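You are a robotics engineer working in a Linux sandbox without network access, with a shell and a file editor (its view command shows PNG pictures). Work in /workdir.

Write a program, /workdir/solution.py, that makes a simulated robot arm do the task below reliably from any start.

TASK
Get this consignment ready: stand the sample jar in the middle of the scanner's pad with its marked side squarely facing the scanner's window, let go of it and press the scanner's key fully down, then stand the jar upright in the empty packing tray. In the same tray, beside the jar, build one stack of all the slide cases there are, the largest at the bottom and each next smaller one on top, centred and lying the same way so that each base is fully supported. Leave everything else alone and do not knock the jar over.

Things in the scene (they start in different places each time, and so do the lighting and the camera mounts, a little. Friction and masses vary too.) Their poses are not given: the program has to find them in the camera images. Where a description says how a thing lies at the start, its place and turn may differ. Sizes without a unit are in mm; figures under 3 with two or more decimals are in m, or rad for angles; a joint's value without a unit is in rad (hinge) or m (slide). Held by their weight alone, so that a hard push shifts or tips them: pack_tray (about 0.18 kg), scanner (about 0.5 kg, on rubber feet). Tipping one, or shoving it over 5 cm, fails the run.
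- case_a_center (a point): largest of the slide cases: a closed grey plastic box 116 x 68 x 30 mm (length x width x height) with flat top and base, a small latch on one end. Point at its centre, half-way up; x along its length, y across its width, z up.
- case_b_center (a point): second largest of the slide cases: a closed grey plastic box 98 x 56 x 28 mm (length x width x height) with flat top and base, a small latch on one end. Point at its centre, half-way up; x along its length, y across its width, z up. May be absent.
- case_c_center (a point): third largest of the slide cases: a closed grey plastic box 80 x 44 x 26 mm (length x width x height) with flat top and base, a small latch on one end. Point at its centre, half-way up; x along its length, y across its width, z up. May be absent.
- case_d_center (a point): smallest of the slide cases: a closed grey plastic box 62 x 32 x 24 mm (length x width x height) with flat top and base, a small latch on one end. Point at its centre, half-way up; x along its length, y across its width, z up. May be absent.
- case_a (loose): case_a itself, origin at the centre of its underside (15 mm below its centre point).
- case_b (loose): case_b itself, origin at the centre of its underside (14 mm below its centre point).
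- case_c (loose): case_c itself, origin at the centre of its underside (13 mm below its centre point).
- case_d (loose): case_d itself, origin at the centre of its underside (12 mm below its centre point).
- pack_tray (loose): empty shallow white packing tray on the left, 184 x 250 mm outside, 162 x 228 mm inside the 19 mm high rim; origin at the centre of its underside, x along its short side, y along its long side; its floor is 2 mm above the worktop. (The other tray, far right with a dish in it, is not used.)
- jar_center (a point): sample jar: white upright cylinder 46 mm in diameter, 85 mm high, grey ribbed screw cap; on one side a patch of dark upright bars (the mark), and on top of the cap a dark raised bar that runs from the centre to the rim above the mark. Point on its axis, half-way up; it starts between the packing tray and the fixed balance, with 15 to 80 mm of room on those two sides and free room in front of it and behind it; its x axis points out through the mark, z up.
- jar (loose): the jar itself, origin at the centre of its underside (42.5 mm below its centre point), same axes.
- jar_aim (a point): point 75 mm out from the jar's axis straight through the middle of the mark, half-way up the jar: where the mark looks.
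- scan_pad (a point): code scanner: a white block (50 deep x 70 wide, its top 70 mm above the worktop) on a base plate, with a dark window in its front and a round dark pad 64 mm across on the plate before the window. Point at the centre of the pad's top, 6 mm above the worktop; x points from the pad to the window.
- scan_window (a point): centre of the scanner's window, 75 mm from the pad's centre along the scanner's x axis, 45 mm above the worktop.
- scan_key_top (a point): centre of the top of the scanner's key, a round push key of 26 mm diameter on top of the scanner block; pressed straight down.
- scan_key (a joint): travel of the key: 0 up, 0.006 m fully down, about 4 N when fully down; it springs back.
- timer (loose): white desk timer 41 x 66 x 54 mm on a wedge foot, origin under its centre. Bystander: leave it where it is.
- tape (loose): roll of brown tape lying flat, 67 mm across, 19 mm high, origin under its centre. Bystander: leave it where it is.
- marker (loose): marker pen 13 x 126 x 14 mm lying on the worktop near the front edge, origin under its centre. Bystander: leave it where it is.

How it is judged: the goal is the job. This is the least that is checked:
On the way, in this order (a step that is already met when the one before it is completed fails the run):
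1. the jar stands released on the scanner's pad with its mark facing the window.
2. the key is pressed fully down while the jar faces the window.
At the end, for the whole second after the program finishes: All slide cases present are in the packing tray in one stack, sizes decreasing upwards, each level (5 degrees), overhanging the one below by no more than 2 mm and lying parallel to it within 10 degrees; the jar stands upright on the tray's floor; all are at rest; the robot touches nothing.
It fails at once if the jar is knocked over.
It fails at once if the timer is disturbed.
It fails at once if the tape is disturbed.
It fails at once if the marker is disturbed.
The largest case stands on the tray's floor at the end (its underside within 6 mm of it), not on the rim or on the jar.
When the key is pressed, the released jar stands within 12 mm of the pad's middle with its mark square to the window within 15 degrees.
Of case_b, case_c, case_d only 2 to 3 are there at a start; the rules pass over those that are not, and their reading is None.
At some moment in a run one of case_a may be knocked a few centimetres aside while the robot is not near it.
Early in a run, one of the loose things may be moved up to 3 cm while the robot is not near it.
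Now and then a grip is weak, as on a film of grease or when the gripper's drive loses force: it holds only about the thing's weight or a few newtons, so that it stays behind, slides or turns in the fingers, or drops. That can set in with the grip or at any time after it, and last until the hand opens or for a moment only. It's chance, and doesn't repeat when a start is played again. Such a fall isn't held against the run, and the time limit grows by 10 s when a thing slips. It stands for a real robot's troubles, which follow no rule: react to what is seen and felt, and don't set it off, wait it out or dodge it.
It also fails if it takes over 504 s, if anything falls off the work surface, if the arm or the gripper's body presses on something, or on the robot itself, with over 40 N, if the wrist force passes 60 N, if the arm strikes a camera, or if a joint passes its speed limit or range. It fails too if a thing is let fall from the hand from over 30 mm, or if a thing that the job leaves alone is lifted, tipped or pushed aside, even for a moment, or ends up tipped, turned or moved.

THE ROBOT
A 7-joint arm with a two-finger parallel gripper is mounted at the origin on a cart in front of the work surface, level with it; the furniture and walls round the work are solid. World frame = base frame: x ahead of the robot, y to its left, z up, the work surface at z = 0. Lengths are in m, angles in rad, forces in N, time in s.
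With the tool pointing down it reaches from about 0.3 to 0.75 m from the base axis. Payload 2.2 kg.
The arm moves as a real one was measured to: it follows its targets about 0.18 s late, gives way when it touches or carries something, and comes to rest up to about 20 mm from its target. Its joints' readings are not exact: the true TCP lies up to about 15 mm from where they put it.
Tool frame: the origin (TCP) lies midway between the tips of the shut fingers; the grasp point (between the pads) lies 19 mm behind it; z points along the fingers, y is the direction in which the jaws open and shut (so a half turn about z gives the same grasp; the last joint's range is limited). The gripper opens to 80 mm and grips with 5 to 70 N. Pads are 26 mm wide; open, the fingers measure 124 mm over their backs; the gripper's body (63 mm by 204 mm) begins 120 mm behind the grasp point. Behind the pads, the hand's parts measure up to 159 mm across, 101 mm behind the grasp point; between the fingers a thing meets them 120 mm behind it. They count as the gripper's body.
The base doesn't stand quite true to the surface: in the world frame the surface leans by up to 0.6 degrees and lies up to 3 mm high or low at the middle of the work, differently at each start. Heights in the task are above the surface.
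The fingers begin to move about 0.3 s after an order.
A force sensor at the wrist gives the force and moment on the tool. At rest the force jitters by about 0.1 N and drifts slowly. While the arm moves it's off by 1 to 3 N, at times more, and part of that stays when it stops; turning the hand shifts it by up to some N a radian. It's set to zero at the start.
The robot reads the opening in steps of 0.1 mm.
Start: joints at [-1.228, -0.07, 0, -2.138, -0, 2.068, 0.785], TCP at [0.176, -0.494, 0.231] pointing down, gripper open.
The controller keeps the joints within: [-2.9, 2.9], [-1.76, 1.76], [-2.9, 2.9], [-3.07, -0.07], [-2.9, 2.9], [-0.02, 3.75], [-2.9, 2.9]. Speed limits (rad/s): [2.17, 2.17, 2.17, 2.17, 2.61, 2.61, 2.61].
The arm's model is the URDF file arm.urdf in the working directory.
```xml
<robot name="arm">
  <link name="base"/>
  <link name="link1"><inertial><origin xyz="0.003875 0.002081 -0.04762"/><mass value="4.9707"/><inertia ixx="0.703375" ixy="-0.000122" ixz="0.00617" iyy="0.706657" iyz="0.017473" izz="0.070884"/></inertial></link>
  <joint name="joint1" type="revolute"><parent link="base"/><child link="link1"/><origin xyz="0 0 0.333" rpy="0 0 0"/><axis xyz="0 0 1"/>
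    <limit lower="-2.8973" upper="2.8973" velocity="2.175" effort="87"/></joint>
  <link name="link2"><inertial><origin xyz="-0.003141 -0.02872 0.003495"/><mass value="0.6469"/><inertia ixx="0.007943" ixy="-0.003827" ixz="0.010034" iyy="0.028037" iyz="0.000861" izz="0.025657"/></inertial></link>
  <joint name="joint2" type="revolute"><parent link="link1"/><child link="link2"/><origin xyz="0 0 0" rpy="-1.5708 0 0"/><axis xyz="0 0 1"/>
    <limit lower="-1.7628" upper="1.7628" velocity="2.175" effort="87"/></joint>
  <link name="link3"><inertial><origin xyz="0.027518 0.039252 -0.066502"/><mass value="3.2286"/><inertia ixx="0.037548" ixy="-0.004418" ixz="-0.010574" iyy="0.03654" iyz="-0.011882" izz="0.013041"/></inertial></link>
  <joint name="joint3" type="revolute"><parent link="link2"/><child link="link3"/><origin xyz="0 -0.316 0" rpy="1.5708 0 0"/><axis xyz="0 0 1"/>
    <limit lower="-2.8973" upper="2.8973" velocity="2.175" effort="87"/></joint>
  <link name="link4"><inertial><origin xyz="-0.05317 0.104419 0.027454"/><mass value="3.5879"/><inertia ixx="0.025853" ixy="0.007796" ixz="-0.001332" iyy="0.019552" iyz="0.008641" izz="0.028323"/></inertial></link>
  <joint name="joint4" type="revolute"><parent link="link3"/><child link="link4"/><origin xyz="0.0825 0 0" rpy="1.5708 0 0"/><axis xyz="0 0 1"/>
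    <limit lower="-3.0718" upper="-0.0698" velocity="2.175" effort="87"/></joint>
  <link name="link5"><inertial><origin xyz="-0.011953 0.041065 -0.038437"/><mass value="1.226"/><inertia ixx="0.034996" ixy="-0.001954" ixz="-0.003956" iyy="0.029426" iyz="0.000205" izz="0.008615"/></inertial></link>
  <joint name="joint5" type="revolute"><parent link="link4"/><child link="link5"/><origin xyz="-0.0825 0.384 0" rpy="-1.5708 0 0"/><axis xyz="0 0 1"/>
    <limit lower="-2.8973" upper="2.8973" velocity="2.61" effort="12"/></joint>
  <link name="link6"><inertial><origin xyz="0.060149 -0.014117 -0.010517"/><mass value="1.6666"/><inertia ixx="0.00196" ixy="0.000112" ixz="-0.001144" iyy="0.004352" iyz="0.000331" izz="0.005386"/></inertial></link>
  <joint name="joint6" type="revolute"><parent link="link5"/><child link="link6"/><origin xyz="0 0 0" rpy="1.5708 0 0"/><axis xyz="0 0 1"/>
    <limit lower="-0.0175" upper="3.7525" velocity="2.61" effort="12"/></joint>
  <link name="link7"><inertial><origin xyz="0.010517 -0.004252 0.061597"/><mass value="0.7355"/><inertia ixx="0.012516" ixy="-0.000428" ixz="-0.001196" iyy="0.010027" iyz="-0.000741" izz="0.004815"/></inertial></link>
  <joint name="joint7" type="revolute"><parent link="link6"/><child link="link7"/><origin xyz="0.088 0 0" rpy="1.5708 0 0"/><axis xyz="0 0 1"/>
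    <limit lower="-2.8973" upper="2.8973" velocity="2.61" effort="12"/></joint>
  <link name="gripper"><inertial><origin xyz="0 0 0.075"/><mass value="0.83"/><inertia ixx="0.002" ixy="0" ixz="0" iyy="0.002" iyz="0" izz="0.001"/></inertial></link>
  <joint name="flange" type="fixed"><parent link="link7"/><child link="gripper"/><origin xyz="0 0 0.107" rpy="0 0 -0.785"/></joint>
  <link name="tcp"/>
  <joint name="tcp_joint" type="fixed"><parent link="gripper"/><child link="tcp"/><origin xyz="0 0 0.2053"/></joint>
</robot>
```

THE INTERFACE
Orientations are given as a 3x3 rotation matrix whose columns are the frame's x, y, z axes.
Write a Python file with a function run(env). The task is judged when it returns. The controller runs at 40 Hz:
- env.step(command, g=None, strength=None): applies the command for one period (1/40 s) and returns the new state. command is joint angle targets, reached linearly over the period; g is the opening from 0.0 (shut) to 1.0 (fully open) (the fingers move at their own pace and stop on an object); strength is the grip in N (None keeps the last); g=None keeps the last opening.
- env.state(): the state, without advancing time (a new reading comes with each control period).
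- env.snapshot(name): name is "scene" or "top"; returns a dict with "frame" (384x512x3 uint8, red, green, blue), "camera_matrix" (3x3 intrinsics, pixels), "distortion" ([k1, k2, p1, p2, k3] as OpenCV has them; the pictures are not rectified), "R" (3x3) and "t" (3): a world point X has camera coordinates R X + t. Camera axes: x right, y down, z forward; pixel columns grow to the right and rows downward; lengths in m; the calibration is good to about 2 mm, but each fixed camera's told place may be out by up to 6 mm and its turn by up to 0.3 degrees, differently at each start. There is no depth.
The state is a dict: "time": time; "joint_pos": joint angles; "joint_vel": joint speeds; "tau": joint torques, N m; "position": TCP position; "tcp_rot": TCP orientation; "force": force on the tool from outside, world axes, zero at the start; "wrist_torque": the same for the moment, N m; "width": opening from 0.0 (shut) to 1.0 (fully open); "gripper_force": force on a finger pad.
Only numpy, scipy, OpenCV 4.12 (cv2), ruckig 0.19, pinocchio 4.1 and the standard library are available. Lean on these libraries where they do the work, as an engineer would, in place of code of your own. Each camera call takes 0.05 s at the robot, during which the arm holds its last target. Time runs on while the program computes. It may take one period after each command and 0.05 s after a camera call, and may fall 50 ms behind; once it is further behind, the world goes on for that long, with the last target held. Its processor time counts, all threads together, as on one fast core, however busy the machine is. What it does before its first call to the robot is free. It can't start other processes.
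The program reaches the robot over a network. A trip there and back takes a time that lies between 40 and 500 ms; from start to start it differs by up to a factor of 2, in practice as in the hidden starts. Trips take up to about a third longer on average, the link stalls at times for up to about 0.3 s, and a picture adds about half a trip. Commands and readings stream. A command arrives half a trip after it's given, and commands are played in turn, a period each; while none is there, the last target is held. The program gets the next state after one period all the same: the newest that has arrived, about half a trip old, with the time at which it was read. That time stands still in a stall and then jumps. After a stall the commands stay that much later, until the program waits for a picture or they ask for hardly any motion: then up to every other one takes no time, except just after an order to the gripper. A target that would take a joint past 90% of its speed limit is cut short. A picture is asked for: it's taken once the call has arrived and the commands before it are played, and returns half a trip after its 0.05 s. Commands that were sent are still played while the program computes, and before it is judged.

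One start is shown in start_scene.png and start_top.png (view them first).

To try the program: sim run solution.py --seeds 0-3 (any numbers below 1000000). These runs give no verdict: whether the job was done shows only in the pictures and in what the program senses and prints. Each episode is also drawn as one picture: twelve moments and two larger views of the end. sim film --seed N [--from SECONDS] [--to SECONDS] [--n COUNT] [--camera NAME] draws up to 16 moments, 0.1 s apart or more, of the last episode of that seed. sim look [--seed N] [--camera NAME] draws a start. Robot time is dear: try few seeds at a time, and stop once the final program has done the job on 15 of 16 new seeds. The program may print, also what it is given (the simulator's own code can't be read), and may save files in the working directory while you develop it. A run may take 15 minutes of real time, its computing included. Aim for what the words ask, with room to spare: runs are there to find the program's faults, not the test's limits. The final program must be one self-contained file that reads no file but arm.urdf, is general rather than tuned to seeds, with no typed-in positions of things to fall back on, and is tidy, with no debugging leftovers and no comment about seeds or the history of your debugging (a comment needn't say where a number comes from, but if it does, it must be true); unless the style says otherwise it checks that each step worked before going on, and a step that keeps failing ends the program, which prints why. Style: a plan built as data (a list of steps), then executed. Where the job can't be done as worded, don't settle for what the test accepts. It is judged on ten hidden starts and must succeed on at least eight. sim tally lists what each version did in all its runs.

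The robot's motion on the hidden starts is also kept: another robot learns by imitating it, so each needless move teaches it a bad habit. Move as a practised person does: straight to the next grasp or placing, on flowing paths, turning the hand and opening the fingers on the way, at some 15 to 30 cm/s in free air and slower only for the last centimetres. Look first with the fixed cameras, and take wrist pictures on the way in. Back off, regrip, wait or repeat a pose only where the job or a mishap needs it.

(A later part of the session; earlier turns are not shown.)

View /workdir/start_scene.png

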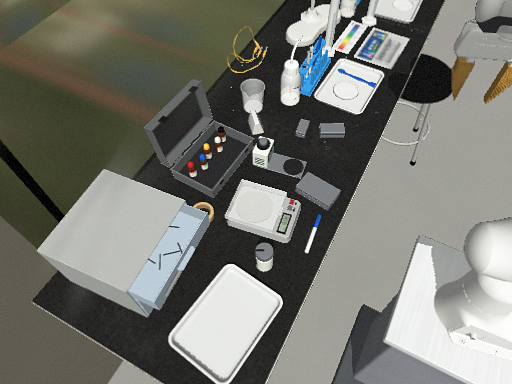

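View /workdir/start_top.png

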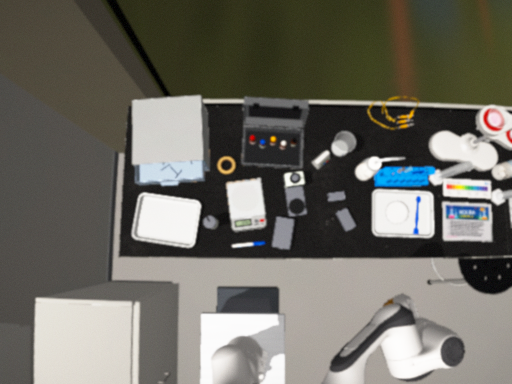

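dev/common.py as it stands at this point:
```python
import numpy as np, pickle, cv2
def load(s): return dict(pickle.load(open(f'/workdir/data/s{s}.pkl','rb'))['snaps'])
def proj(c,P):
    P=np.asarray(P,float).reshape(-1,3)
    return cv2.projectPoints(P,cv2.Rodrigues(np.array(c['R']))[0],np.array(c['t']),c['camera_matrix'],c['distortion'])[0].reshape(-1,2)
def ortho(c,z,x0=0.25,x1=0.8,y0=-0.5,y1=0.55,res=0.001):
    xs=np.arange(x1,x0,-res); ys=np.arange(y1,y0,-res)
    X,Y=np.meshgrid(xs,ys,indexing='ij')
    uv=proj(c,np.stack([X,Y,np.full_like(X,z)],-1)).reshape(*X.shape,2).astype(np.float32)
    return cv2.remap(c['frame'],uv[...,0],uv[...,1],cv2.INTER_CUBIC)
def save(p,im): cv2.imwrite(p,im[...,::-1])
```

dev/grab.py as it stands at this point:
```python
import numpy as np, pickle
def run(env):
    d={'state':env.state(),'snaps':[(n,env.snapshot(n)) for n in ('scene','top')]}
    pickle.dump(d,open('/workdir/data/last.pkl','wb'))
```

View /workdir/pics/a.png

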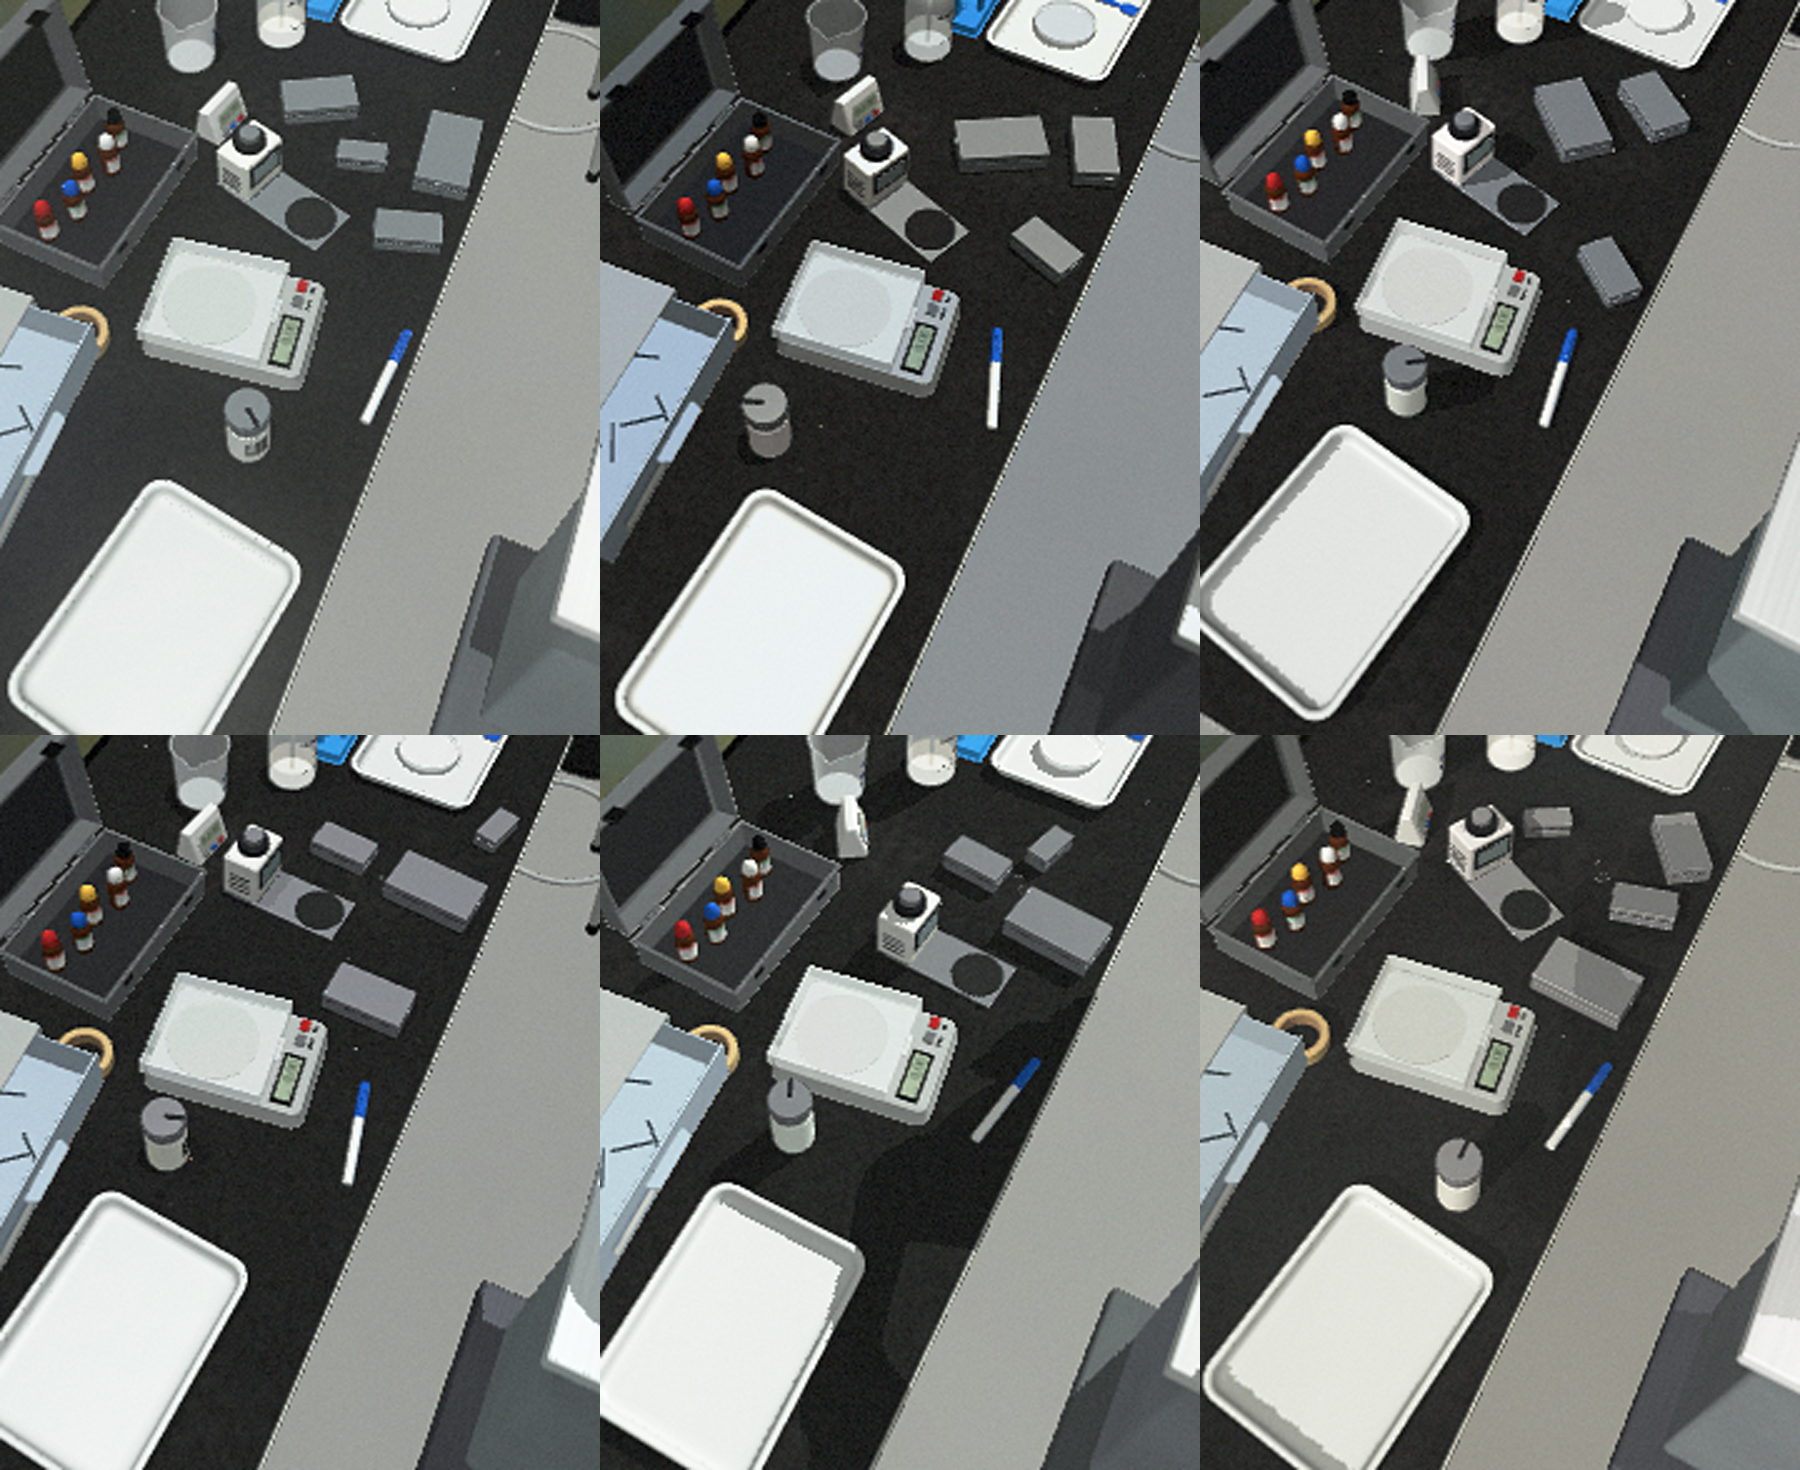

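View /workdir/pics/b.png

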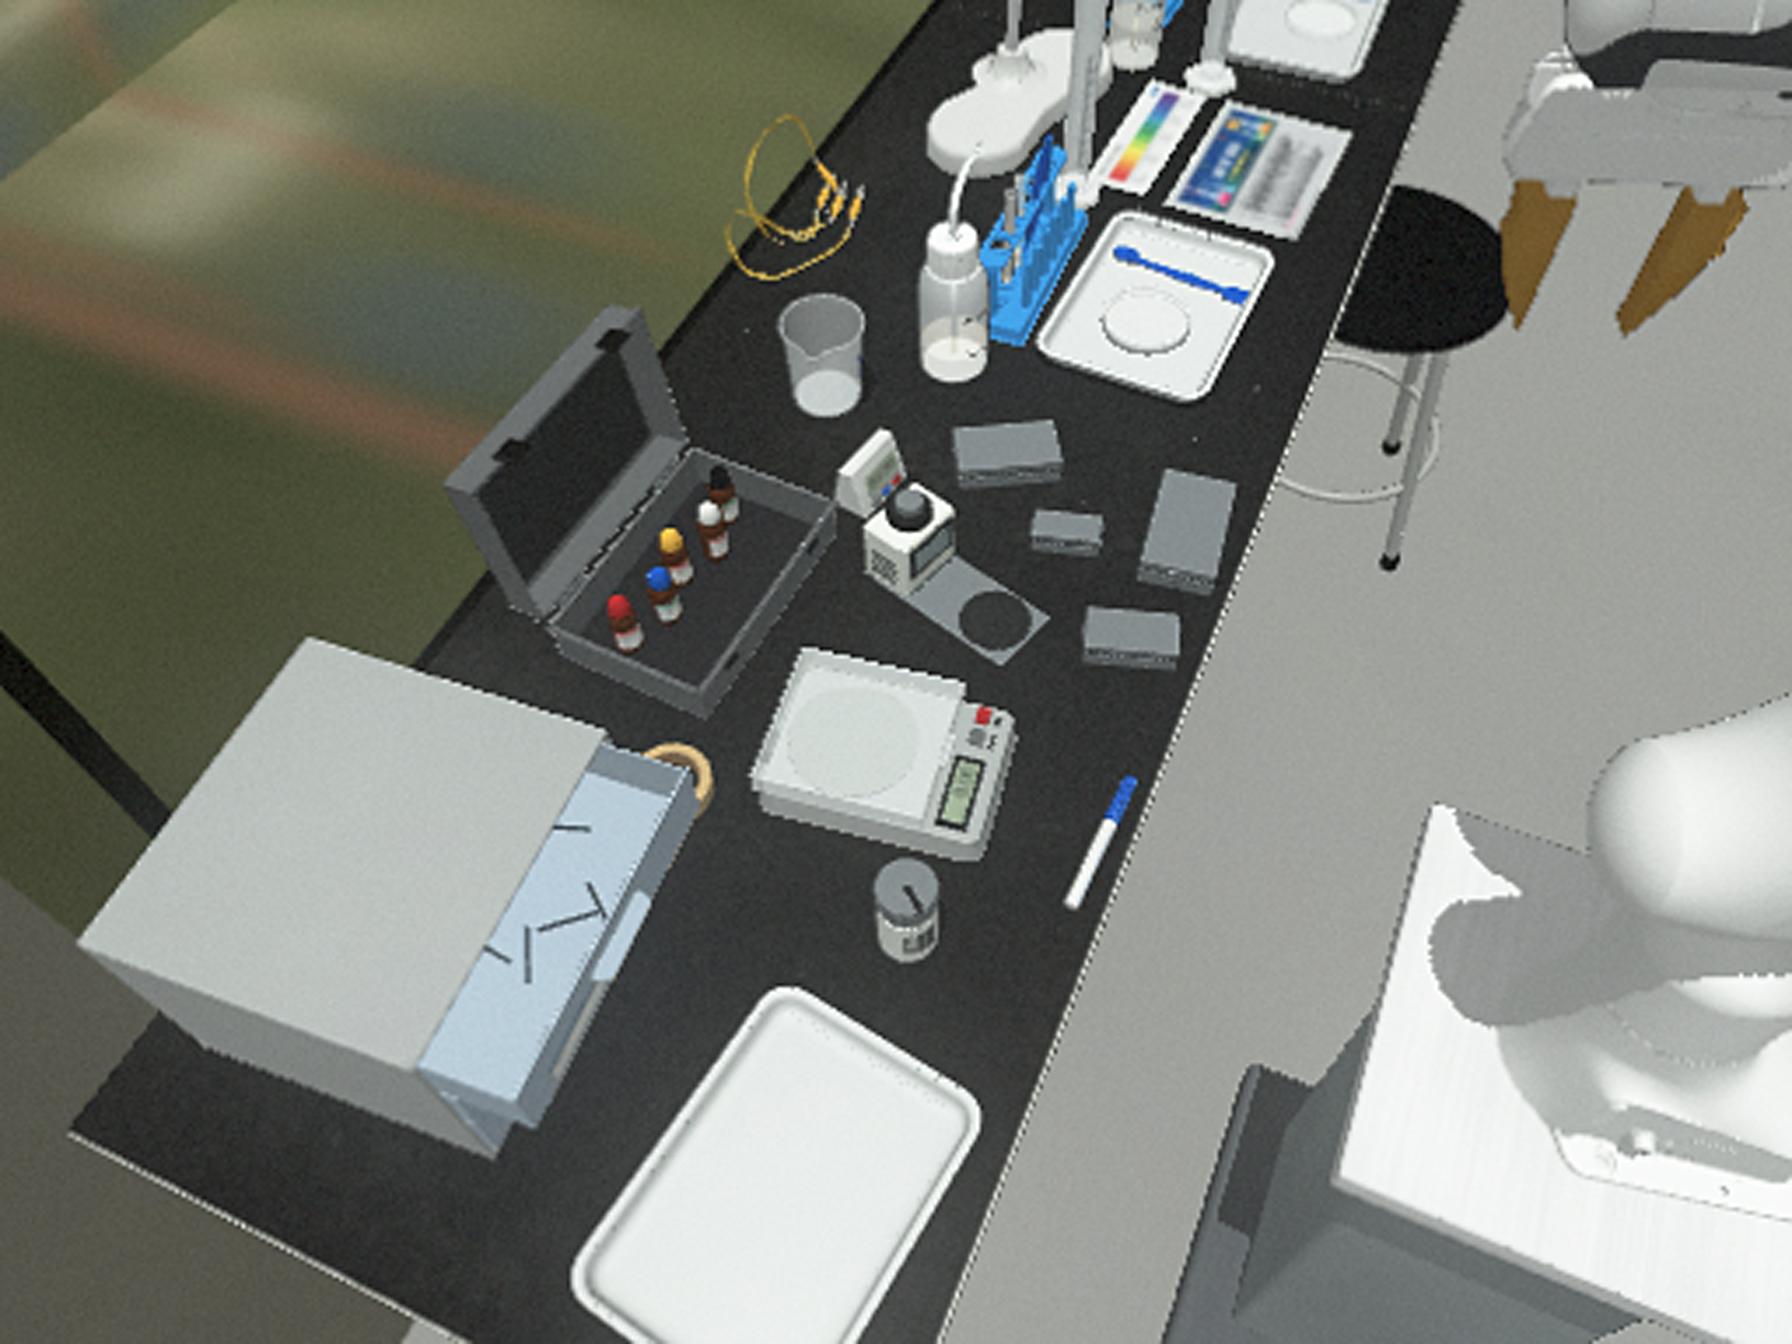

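```bash
cd /workdir; cat > dev/kin.py <<'E'
import numpy as np, pinocchio as pin
M=pin.buildModelFromUrdf('/workdir/arm.urdf'); D=M.createData(); F=M.getFrameId('tcp')
def fk(q):
    pin.framesForwardKinematics(M,D,np.asarray(q,float)); T=D.oMf[F]; return T.translation.copy(),T.rotation.copy()
def jac(q): return pin.computeFrameJacobian(M,D,np.asarray(q,float),F,pin.LOCAL_WORLD_ALIGNED).copy()
def down(yaw):
    c,s=np.cos(yaw),np.sin(yaw); return np.array([[c,s,0],[s,-c,0],[0,0,-1.]])
def ik(p,R,q):
    q=q.copy()
    for i in range(30):
        pp,RR=fk(q); e=np.r_[p-pp,pin.log3(R@RR.T)]
        J=np.vstack([jac(q),[0,0,1,0,0,0,0]]); e=np.r_[e,-q[2]]
        q+=np.linalg.solve(J.T@J+1e-6*np.eye(7),J.T@e)
        if np.abs(e).max()<1e-6: break
    return q
E
cat > dev/ex1.py <<'E'
import numpy as np, pickle
exec(open('/workdir/dev/kin.py').read())
def run(env):
    s=env.state(); log=[]; snaps=[]
    q=np.array([-1.228,-0.07,0,-2.138,0,2.068,0.785]); p,R=fk(q); yaw=np.arctan2(R[1,0],R[0,0]); g=1.
    def step(q):
        s=env.step(q,g); log.append((q.copy(),g,s)); return s
    def snap():
        a=env.snapshot('scene'); b=env.snapshot('top'); s=step(q); snaps.append((len(log),s,a,b))
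    snap()
    W=[(0.45,-0.3,0.16,0,1),(0.45,-0.3,0.16,-1.5,1),(0.55,-0.15,0.16,0.7,1),(0.5,0.14,0.16,1.57,1),(0.5,0.14,0.16,0,0.6),(0.48,0.36,0.10,0,0.6),(0.48,0.36,0.10,1.57,1),
       (0.38,0.25,0.5,1.57,1),(0.38,0.25,0.5,0.8,1),(0.38,0.25,0.5,0,1),(0.38,0.25,0.5,-0.8,0),(0.42,0.,0.3,0,0),(0.62,-0.15,0.16,0,0),(0.4,-0.4,0.1,0,1)]
    for x,y,z,w,g in W:
        p1=np.array([x,y,z]); T=max(1.0,np.linalg.norm(p1-p)/0.2,abs(w-yaw)/1.0); n=int(T*40)
        for k in range(1,n+1):
            u=k/n; u=u**3*(10-15*u+6*u*u)
            q=ik(p+(p1-p)*u,down(yaw+(w-yaw)*u),q); step(q)
        p,yaw=p1,w
        for k in range(32): s=step(q)
        print(np.round((s['position']-p)*1000,1),np.round((s['joint_pos']-q)*1000,1),np.round(s['force'],1),s['width'])
        snap()
    pickle.dump((log,snaps),open('/workdir/data/last.pkl','wb'))
E
sim run dev/ex1.py --seeds 0; mv data/last.pkl data/ex1_0.pkl
```

```text
seed 0: ran (50.83 s)
  peaks (forces smoothed over 0.04 s; joint_speed as a share of its limit): {'wrist_N': 2.27, 'joint_speed': 0.7}
  printed:
    [-4.   4.4 -4.3] [-1.2  0.9  3.9 -7.4  0.  -6.3 16.9] [-4.2 -1.7 -0. ] 1.000695652173913
    [-4.2  3.9 -4.2] [ -1.2   0.9   2.9  -7.4   0.   -6.3 -20. ] [ 0.9 -0.3  0.3] 1.000695652173913
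    [-1.8 -0.3 -4.9] [ -4.4  -1.4   2.9 -16.7   0.   19.4  14.3] [-4.6 -4.5 -0.3] 1.000695652173913
    [ 1.3  2.1 -5. ] [ -1.   29.5   4.1  27.9   0.  -21.6  17.6] [-2.7 -6.8  0.2] 1.000695652173913
    [ 1.9  0.7 -5. ] [ -1.   29.5   1.2  27.9   0.  -20.8 -20.5] [-4.1 -1.6  0.1] 0.6007826086956521
    [-3.6 -2.8 -5.4] [  0.8   4.4  -0.8  -6.3   0.   -1.1 -18.2] [-4.2 -2.1  0.2] 0.6007826086956521
    [-3.4 -2.6 -5.1] [ 0.8  4.4 -0.8 -5.8  0.  -1.1 16. ] [-2.8 -7.3  0. ] 1.000695652173913
    [ 1.3  4.1 -5.3] [  7.9 -10.3  -1.9 -28.2   0.   31.   18.6] [-3.2 -6.9  0.7] 1.000695652173913
    [ 2.7  2.6 -6.1] [  4.3  -7.6  -2.6 -27.1   0.   29.9 -21.1] [-4.6 -4.7 -0.1] 1.000695652173913
    [ 2.5  2.5 -6.2] [  4.3  -7.6  -2.6 -27.1   0.   29.4 -20. ] [-3.9 -2.1  0.1] 1.000695652173913
    [ 2.1  2.2 -6.5] [  4.3  -7.3  -2.6 -27.1   0.   27.6 -19.8] [-1.5 -0.1  0.2] 0.005478260869565217
    [ 0.3  0.6 -2.9] [  6.9  27.1  -6.1  21.5   0.  -20.6  16.3] [-4.  -1.7  0.3] 0.005478260869565217
    [-1.4  0.5 -6.5] [ 6.6  6.2 -6.1 -7.4  0.   9.3 15.3] [-4.4 -1.3 -0.2] 0.005478260869565217
    [ 1.  -0.9 -4. ] [  7.1  22.9  -6.5  26.2   0.  -22.4  15.4] [-3.8 -1.6  0. ] 1.000695652173913
seed 0 drawn, picture: /workdir/pics/film_27_0.png
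1 run
```

```bash
cd /workdir; python3 - <<'E'
import sys; sys.path.insert(0,'dev')
from common import *
log,snaps=pickle.load(open('data/ex1_0.pkl','rb'))
for ci,nm in ((2,'a'),(3,'b')):
  ims=[]
  for sn in snaps:
    c=sn[ci]; s=sn[1]; P=s['position']; uv=proj(c,P-0.06*s['tcp_rot'][:,2])[0]
    dist=(c['R']@P+c['t'])[2]
    sc=3.0*dist/1.0*(1 if ci==2 else 0.9)
    A=np.array([[sc,0,190-sc*uv[0]],[0,sc,190-sc*uv[1]]])
    im=cv2.warpAffine(c['frame'],A,(380,380),flags=cv2.INTER_CUBIC)
    for d in (-1,1):
        u=proj(c,P+d*s['tcp_rot'][:,1]*0.04*s['width'])[0]; u=A@np.r_[u,1]
        cv2.circle(im,(int(u[0]),int(u[1])),2,(255,0,0),-1)
    ims.append(im)
  save(f'pics/{nm}.png',np.vstack([np.hstack(ims[i*5:i*5+5]) for i in range(3)]))
E
```

View /workdir/pics/a.png

View /workdir/pics/b.png

View /workdir/pics/film_27_0.png

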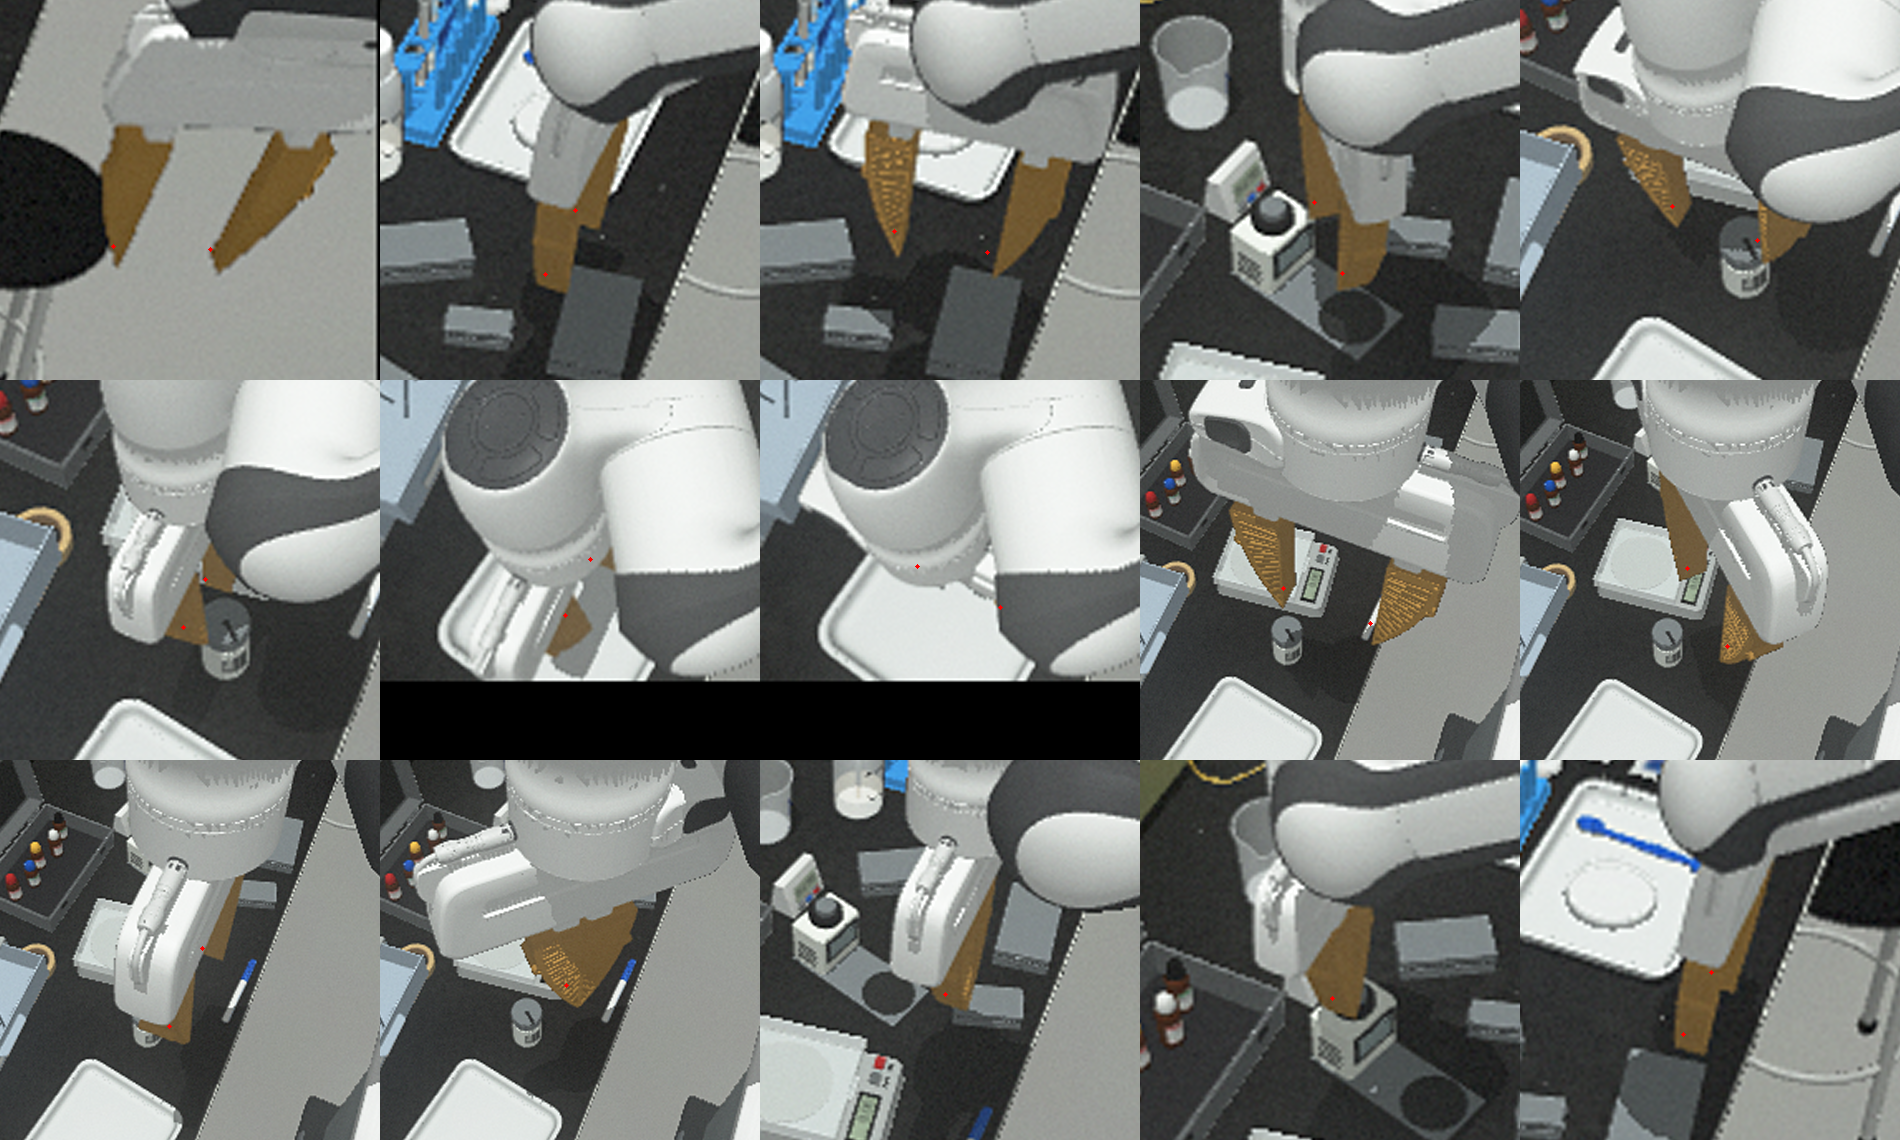

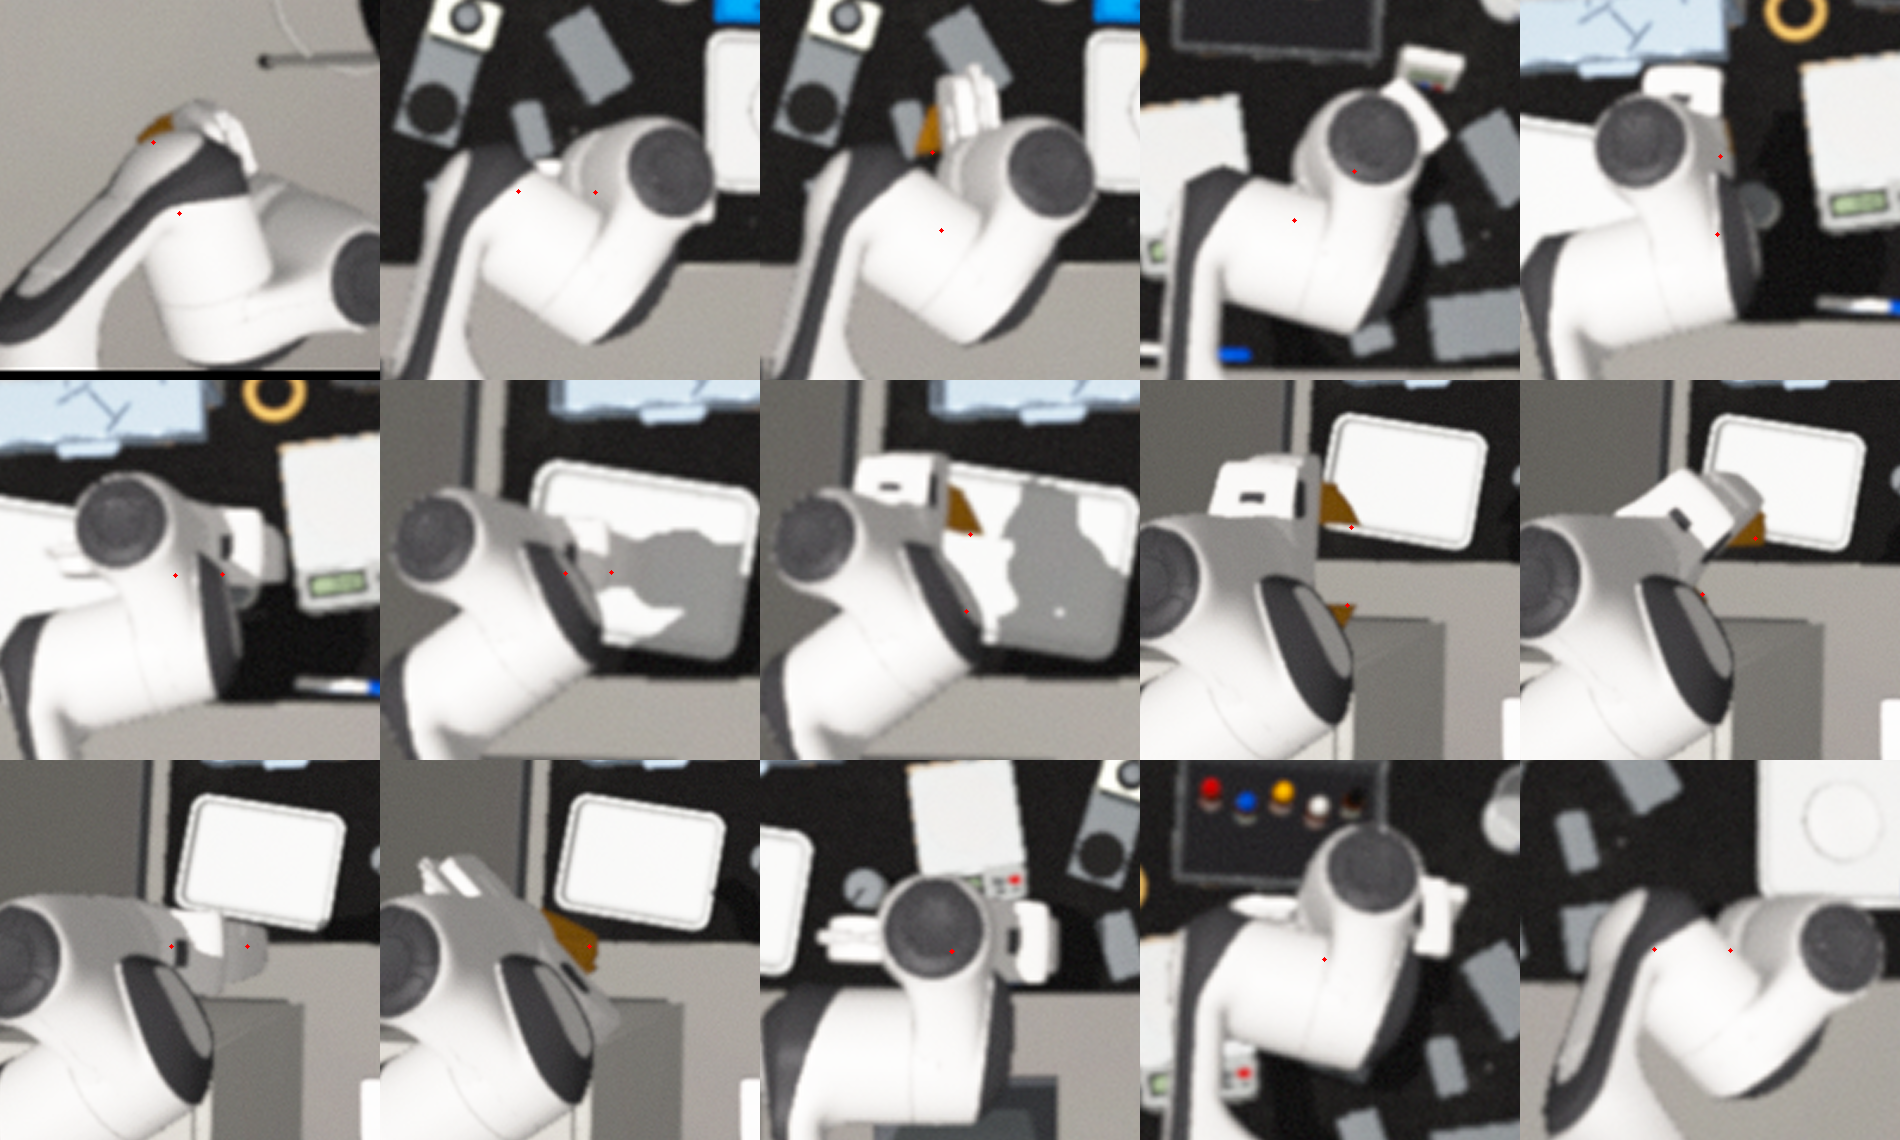

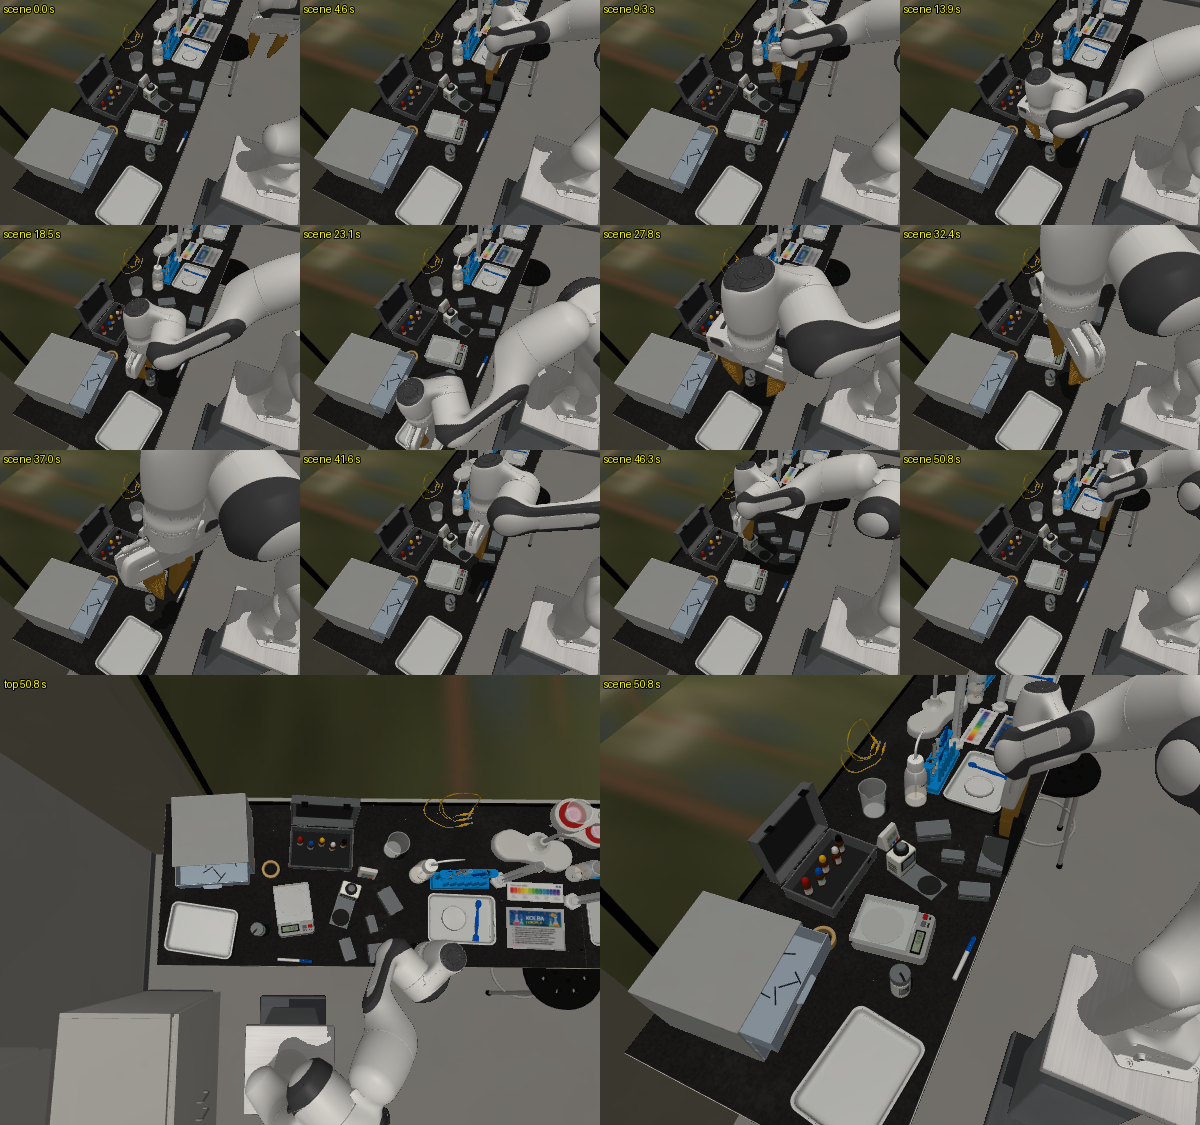

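```bash
cd /workdir; cat >> dev/common.py <<'E'
def plot(path,panels,W=1800,H=230):
    out=[]
    cols=[(255,0,0),(0,150,0),(0,0,255),(200,120,0),(160,0,160),(0,160,160),(0,0,0)]
    for title,series in panels:
        im=np.full((H,W,3),255,np.uint8)
        x0=min(np.min(x) for x,y in series);x1=max(np.max(x) for x,y in series)
        y0=min(np.min(y) for x,y in series);y1=max(np.max(y) for x,y in series)+1e-9
        X=lambda x:60+(np.asarray(x)-x0)/(x1-x0)*(W-70); Y=lambda y:H-15-(np.asarray(y)-y0)/(y1-y0)*(H-30)
        for v in np.linspace(y0,y1,5):
            cv2.line(im,(60,int(Y(v))),(W,int(Y(v))),(225,225,225)); cv2.putText(im,'%.3g'%v,(0,int(Y(v))+4),0,0.42,(0,0,0))
        if y0<0<y1: cv2.line(im,(60,int(Y(0))),(W,int(Y(0))),(120,120,120))
        for v in np.linspace(x0,x1,16): cv2.putText(im,'%.1f'%v,(int(X(v))-10,H-2),0,0.4,(0,0,0)); cv2.line(im,(int(X(v)),0),(int(X(v)),H-15),(235,235,235))
        for i,(x,y) in enumerate(series): cv2.polylines(im,[np.c_[X(x),Y(y)].astype(np.int32)],False,cols[i%7],1,cv2.LINE_AA)
        cv2.putText(im,title,(70,14),0,0.5,(0,0,0)); out.append(im)
    save(path,np.vstack(out))
E
python3 - <<'E'
import sys; sys.path.insert(0,'dev')
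from common import *; from kin import *
log,snaps=pickle.load(open('data/ex1_0.pkl','rb'))
qc=np.array([l[0] for l in log]); S={k:np.array([l[2][k] for l in log]) for k in log[0][2]}
print(np.round(S['time'][:130],3))
n=np.arange(len(qc))
g=np.array([pin.computeGeneralizedGravity(M,D,q).copy() for q in S['joint_pos']])
plot('pics/a.png',[(f'j{j+1} err(mrad), vel*100, (tau-g)*10',[(n,1000*(np.roll(qc[:,j],8)-S['joint_pos'][:,j]).clip(-.1,.1)),(n,100*S['joint_vel'][:,j].clip(-1,1)),(n,10*(S['tau'][:,j]-g[:,j]))]) for j in range(7)]+[('force',[(n,S['force'][:,i]) for i in range(3)])],H=190)
E
```

View /workdir/pics/a.png

```text
[1.    1.025 1.025 1.042 1.067 1.092 1.117 1.142 1.208 1.233 1.258 1.283
 1.3   1.325 1.35  1.375 1.4   1.408 1.408 1.433 1.458 1.483 1.508 1.533
 1.542 1.558 1.583 1.608 1.633 1.658 1.758 1.783 1.8   1.817 1.842 1.867
 1.892 1.917 1.958 1.983 2.008 2.033 2.058 2.058 2.075 2.1   2.125 2.15
 2.175 2.183 2.2   2.225 2.25  2.275 2.3   2.358 2.383 2.408 2.433 2.442
 2.45  2.475 2.5   2.525 2.55  2.633 2.658 2.683 2.7   2.7   2.7   2.725
 2.75  2.775 2.8   2.825 2.85  2.875 2.9   2.925 2.95  3.008 3.033 3.058
 3.083 3.133 3.158 3.183 3.208 3.233 3.258 3.283 3.308 3.333 3.342 3.342
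 3.35  3.375 3.4   3.425 3.45  4.6   4.625 4.65  4.675 4.7   4.725 4.75
 4.758 4.758 4.758 4.783 4.808 4.833 4.858 4.883 4.992 5.017 5.017 5.017
 5.033 5.058 5.083 5.108 5.133 5.208 5.233 5.258 5.275 5.275]
```

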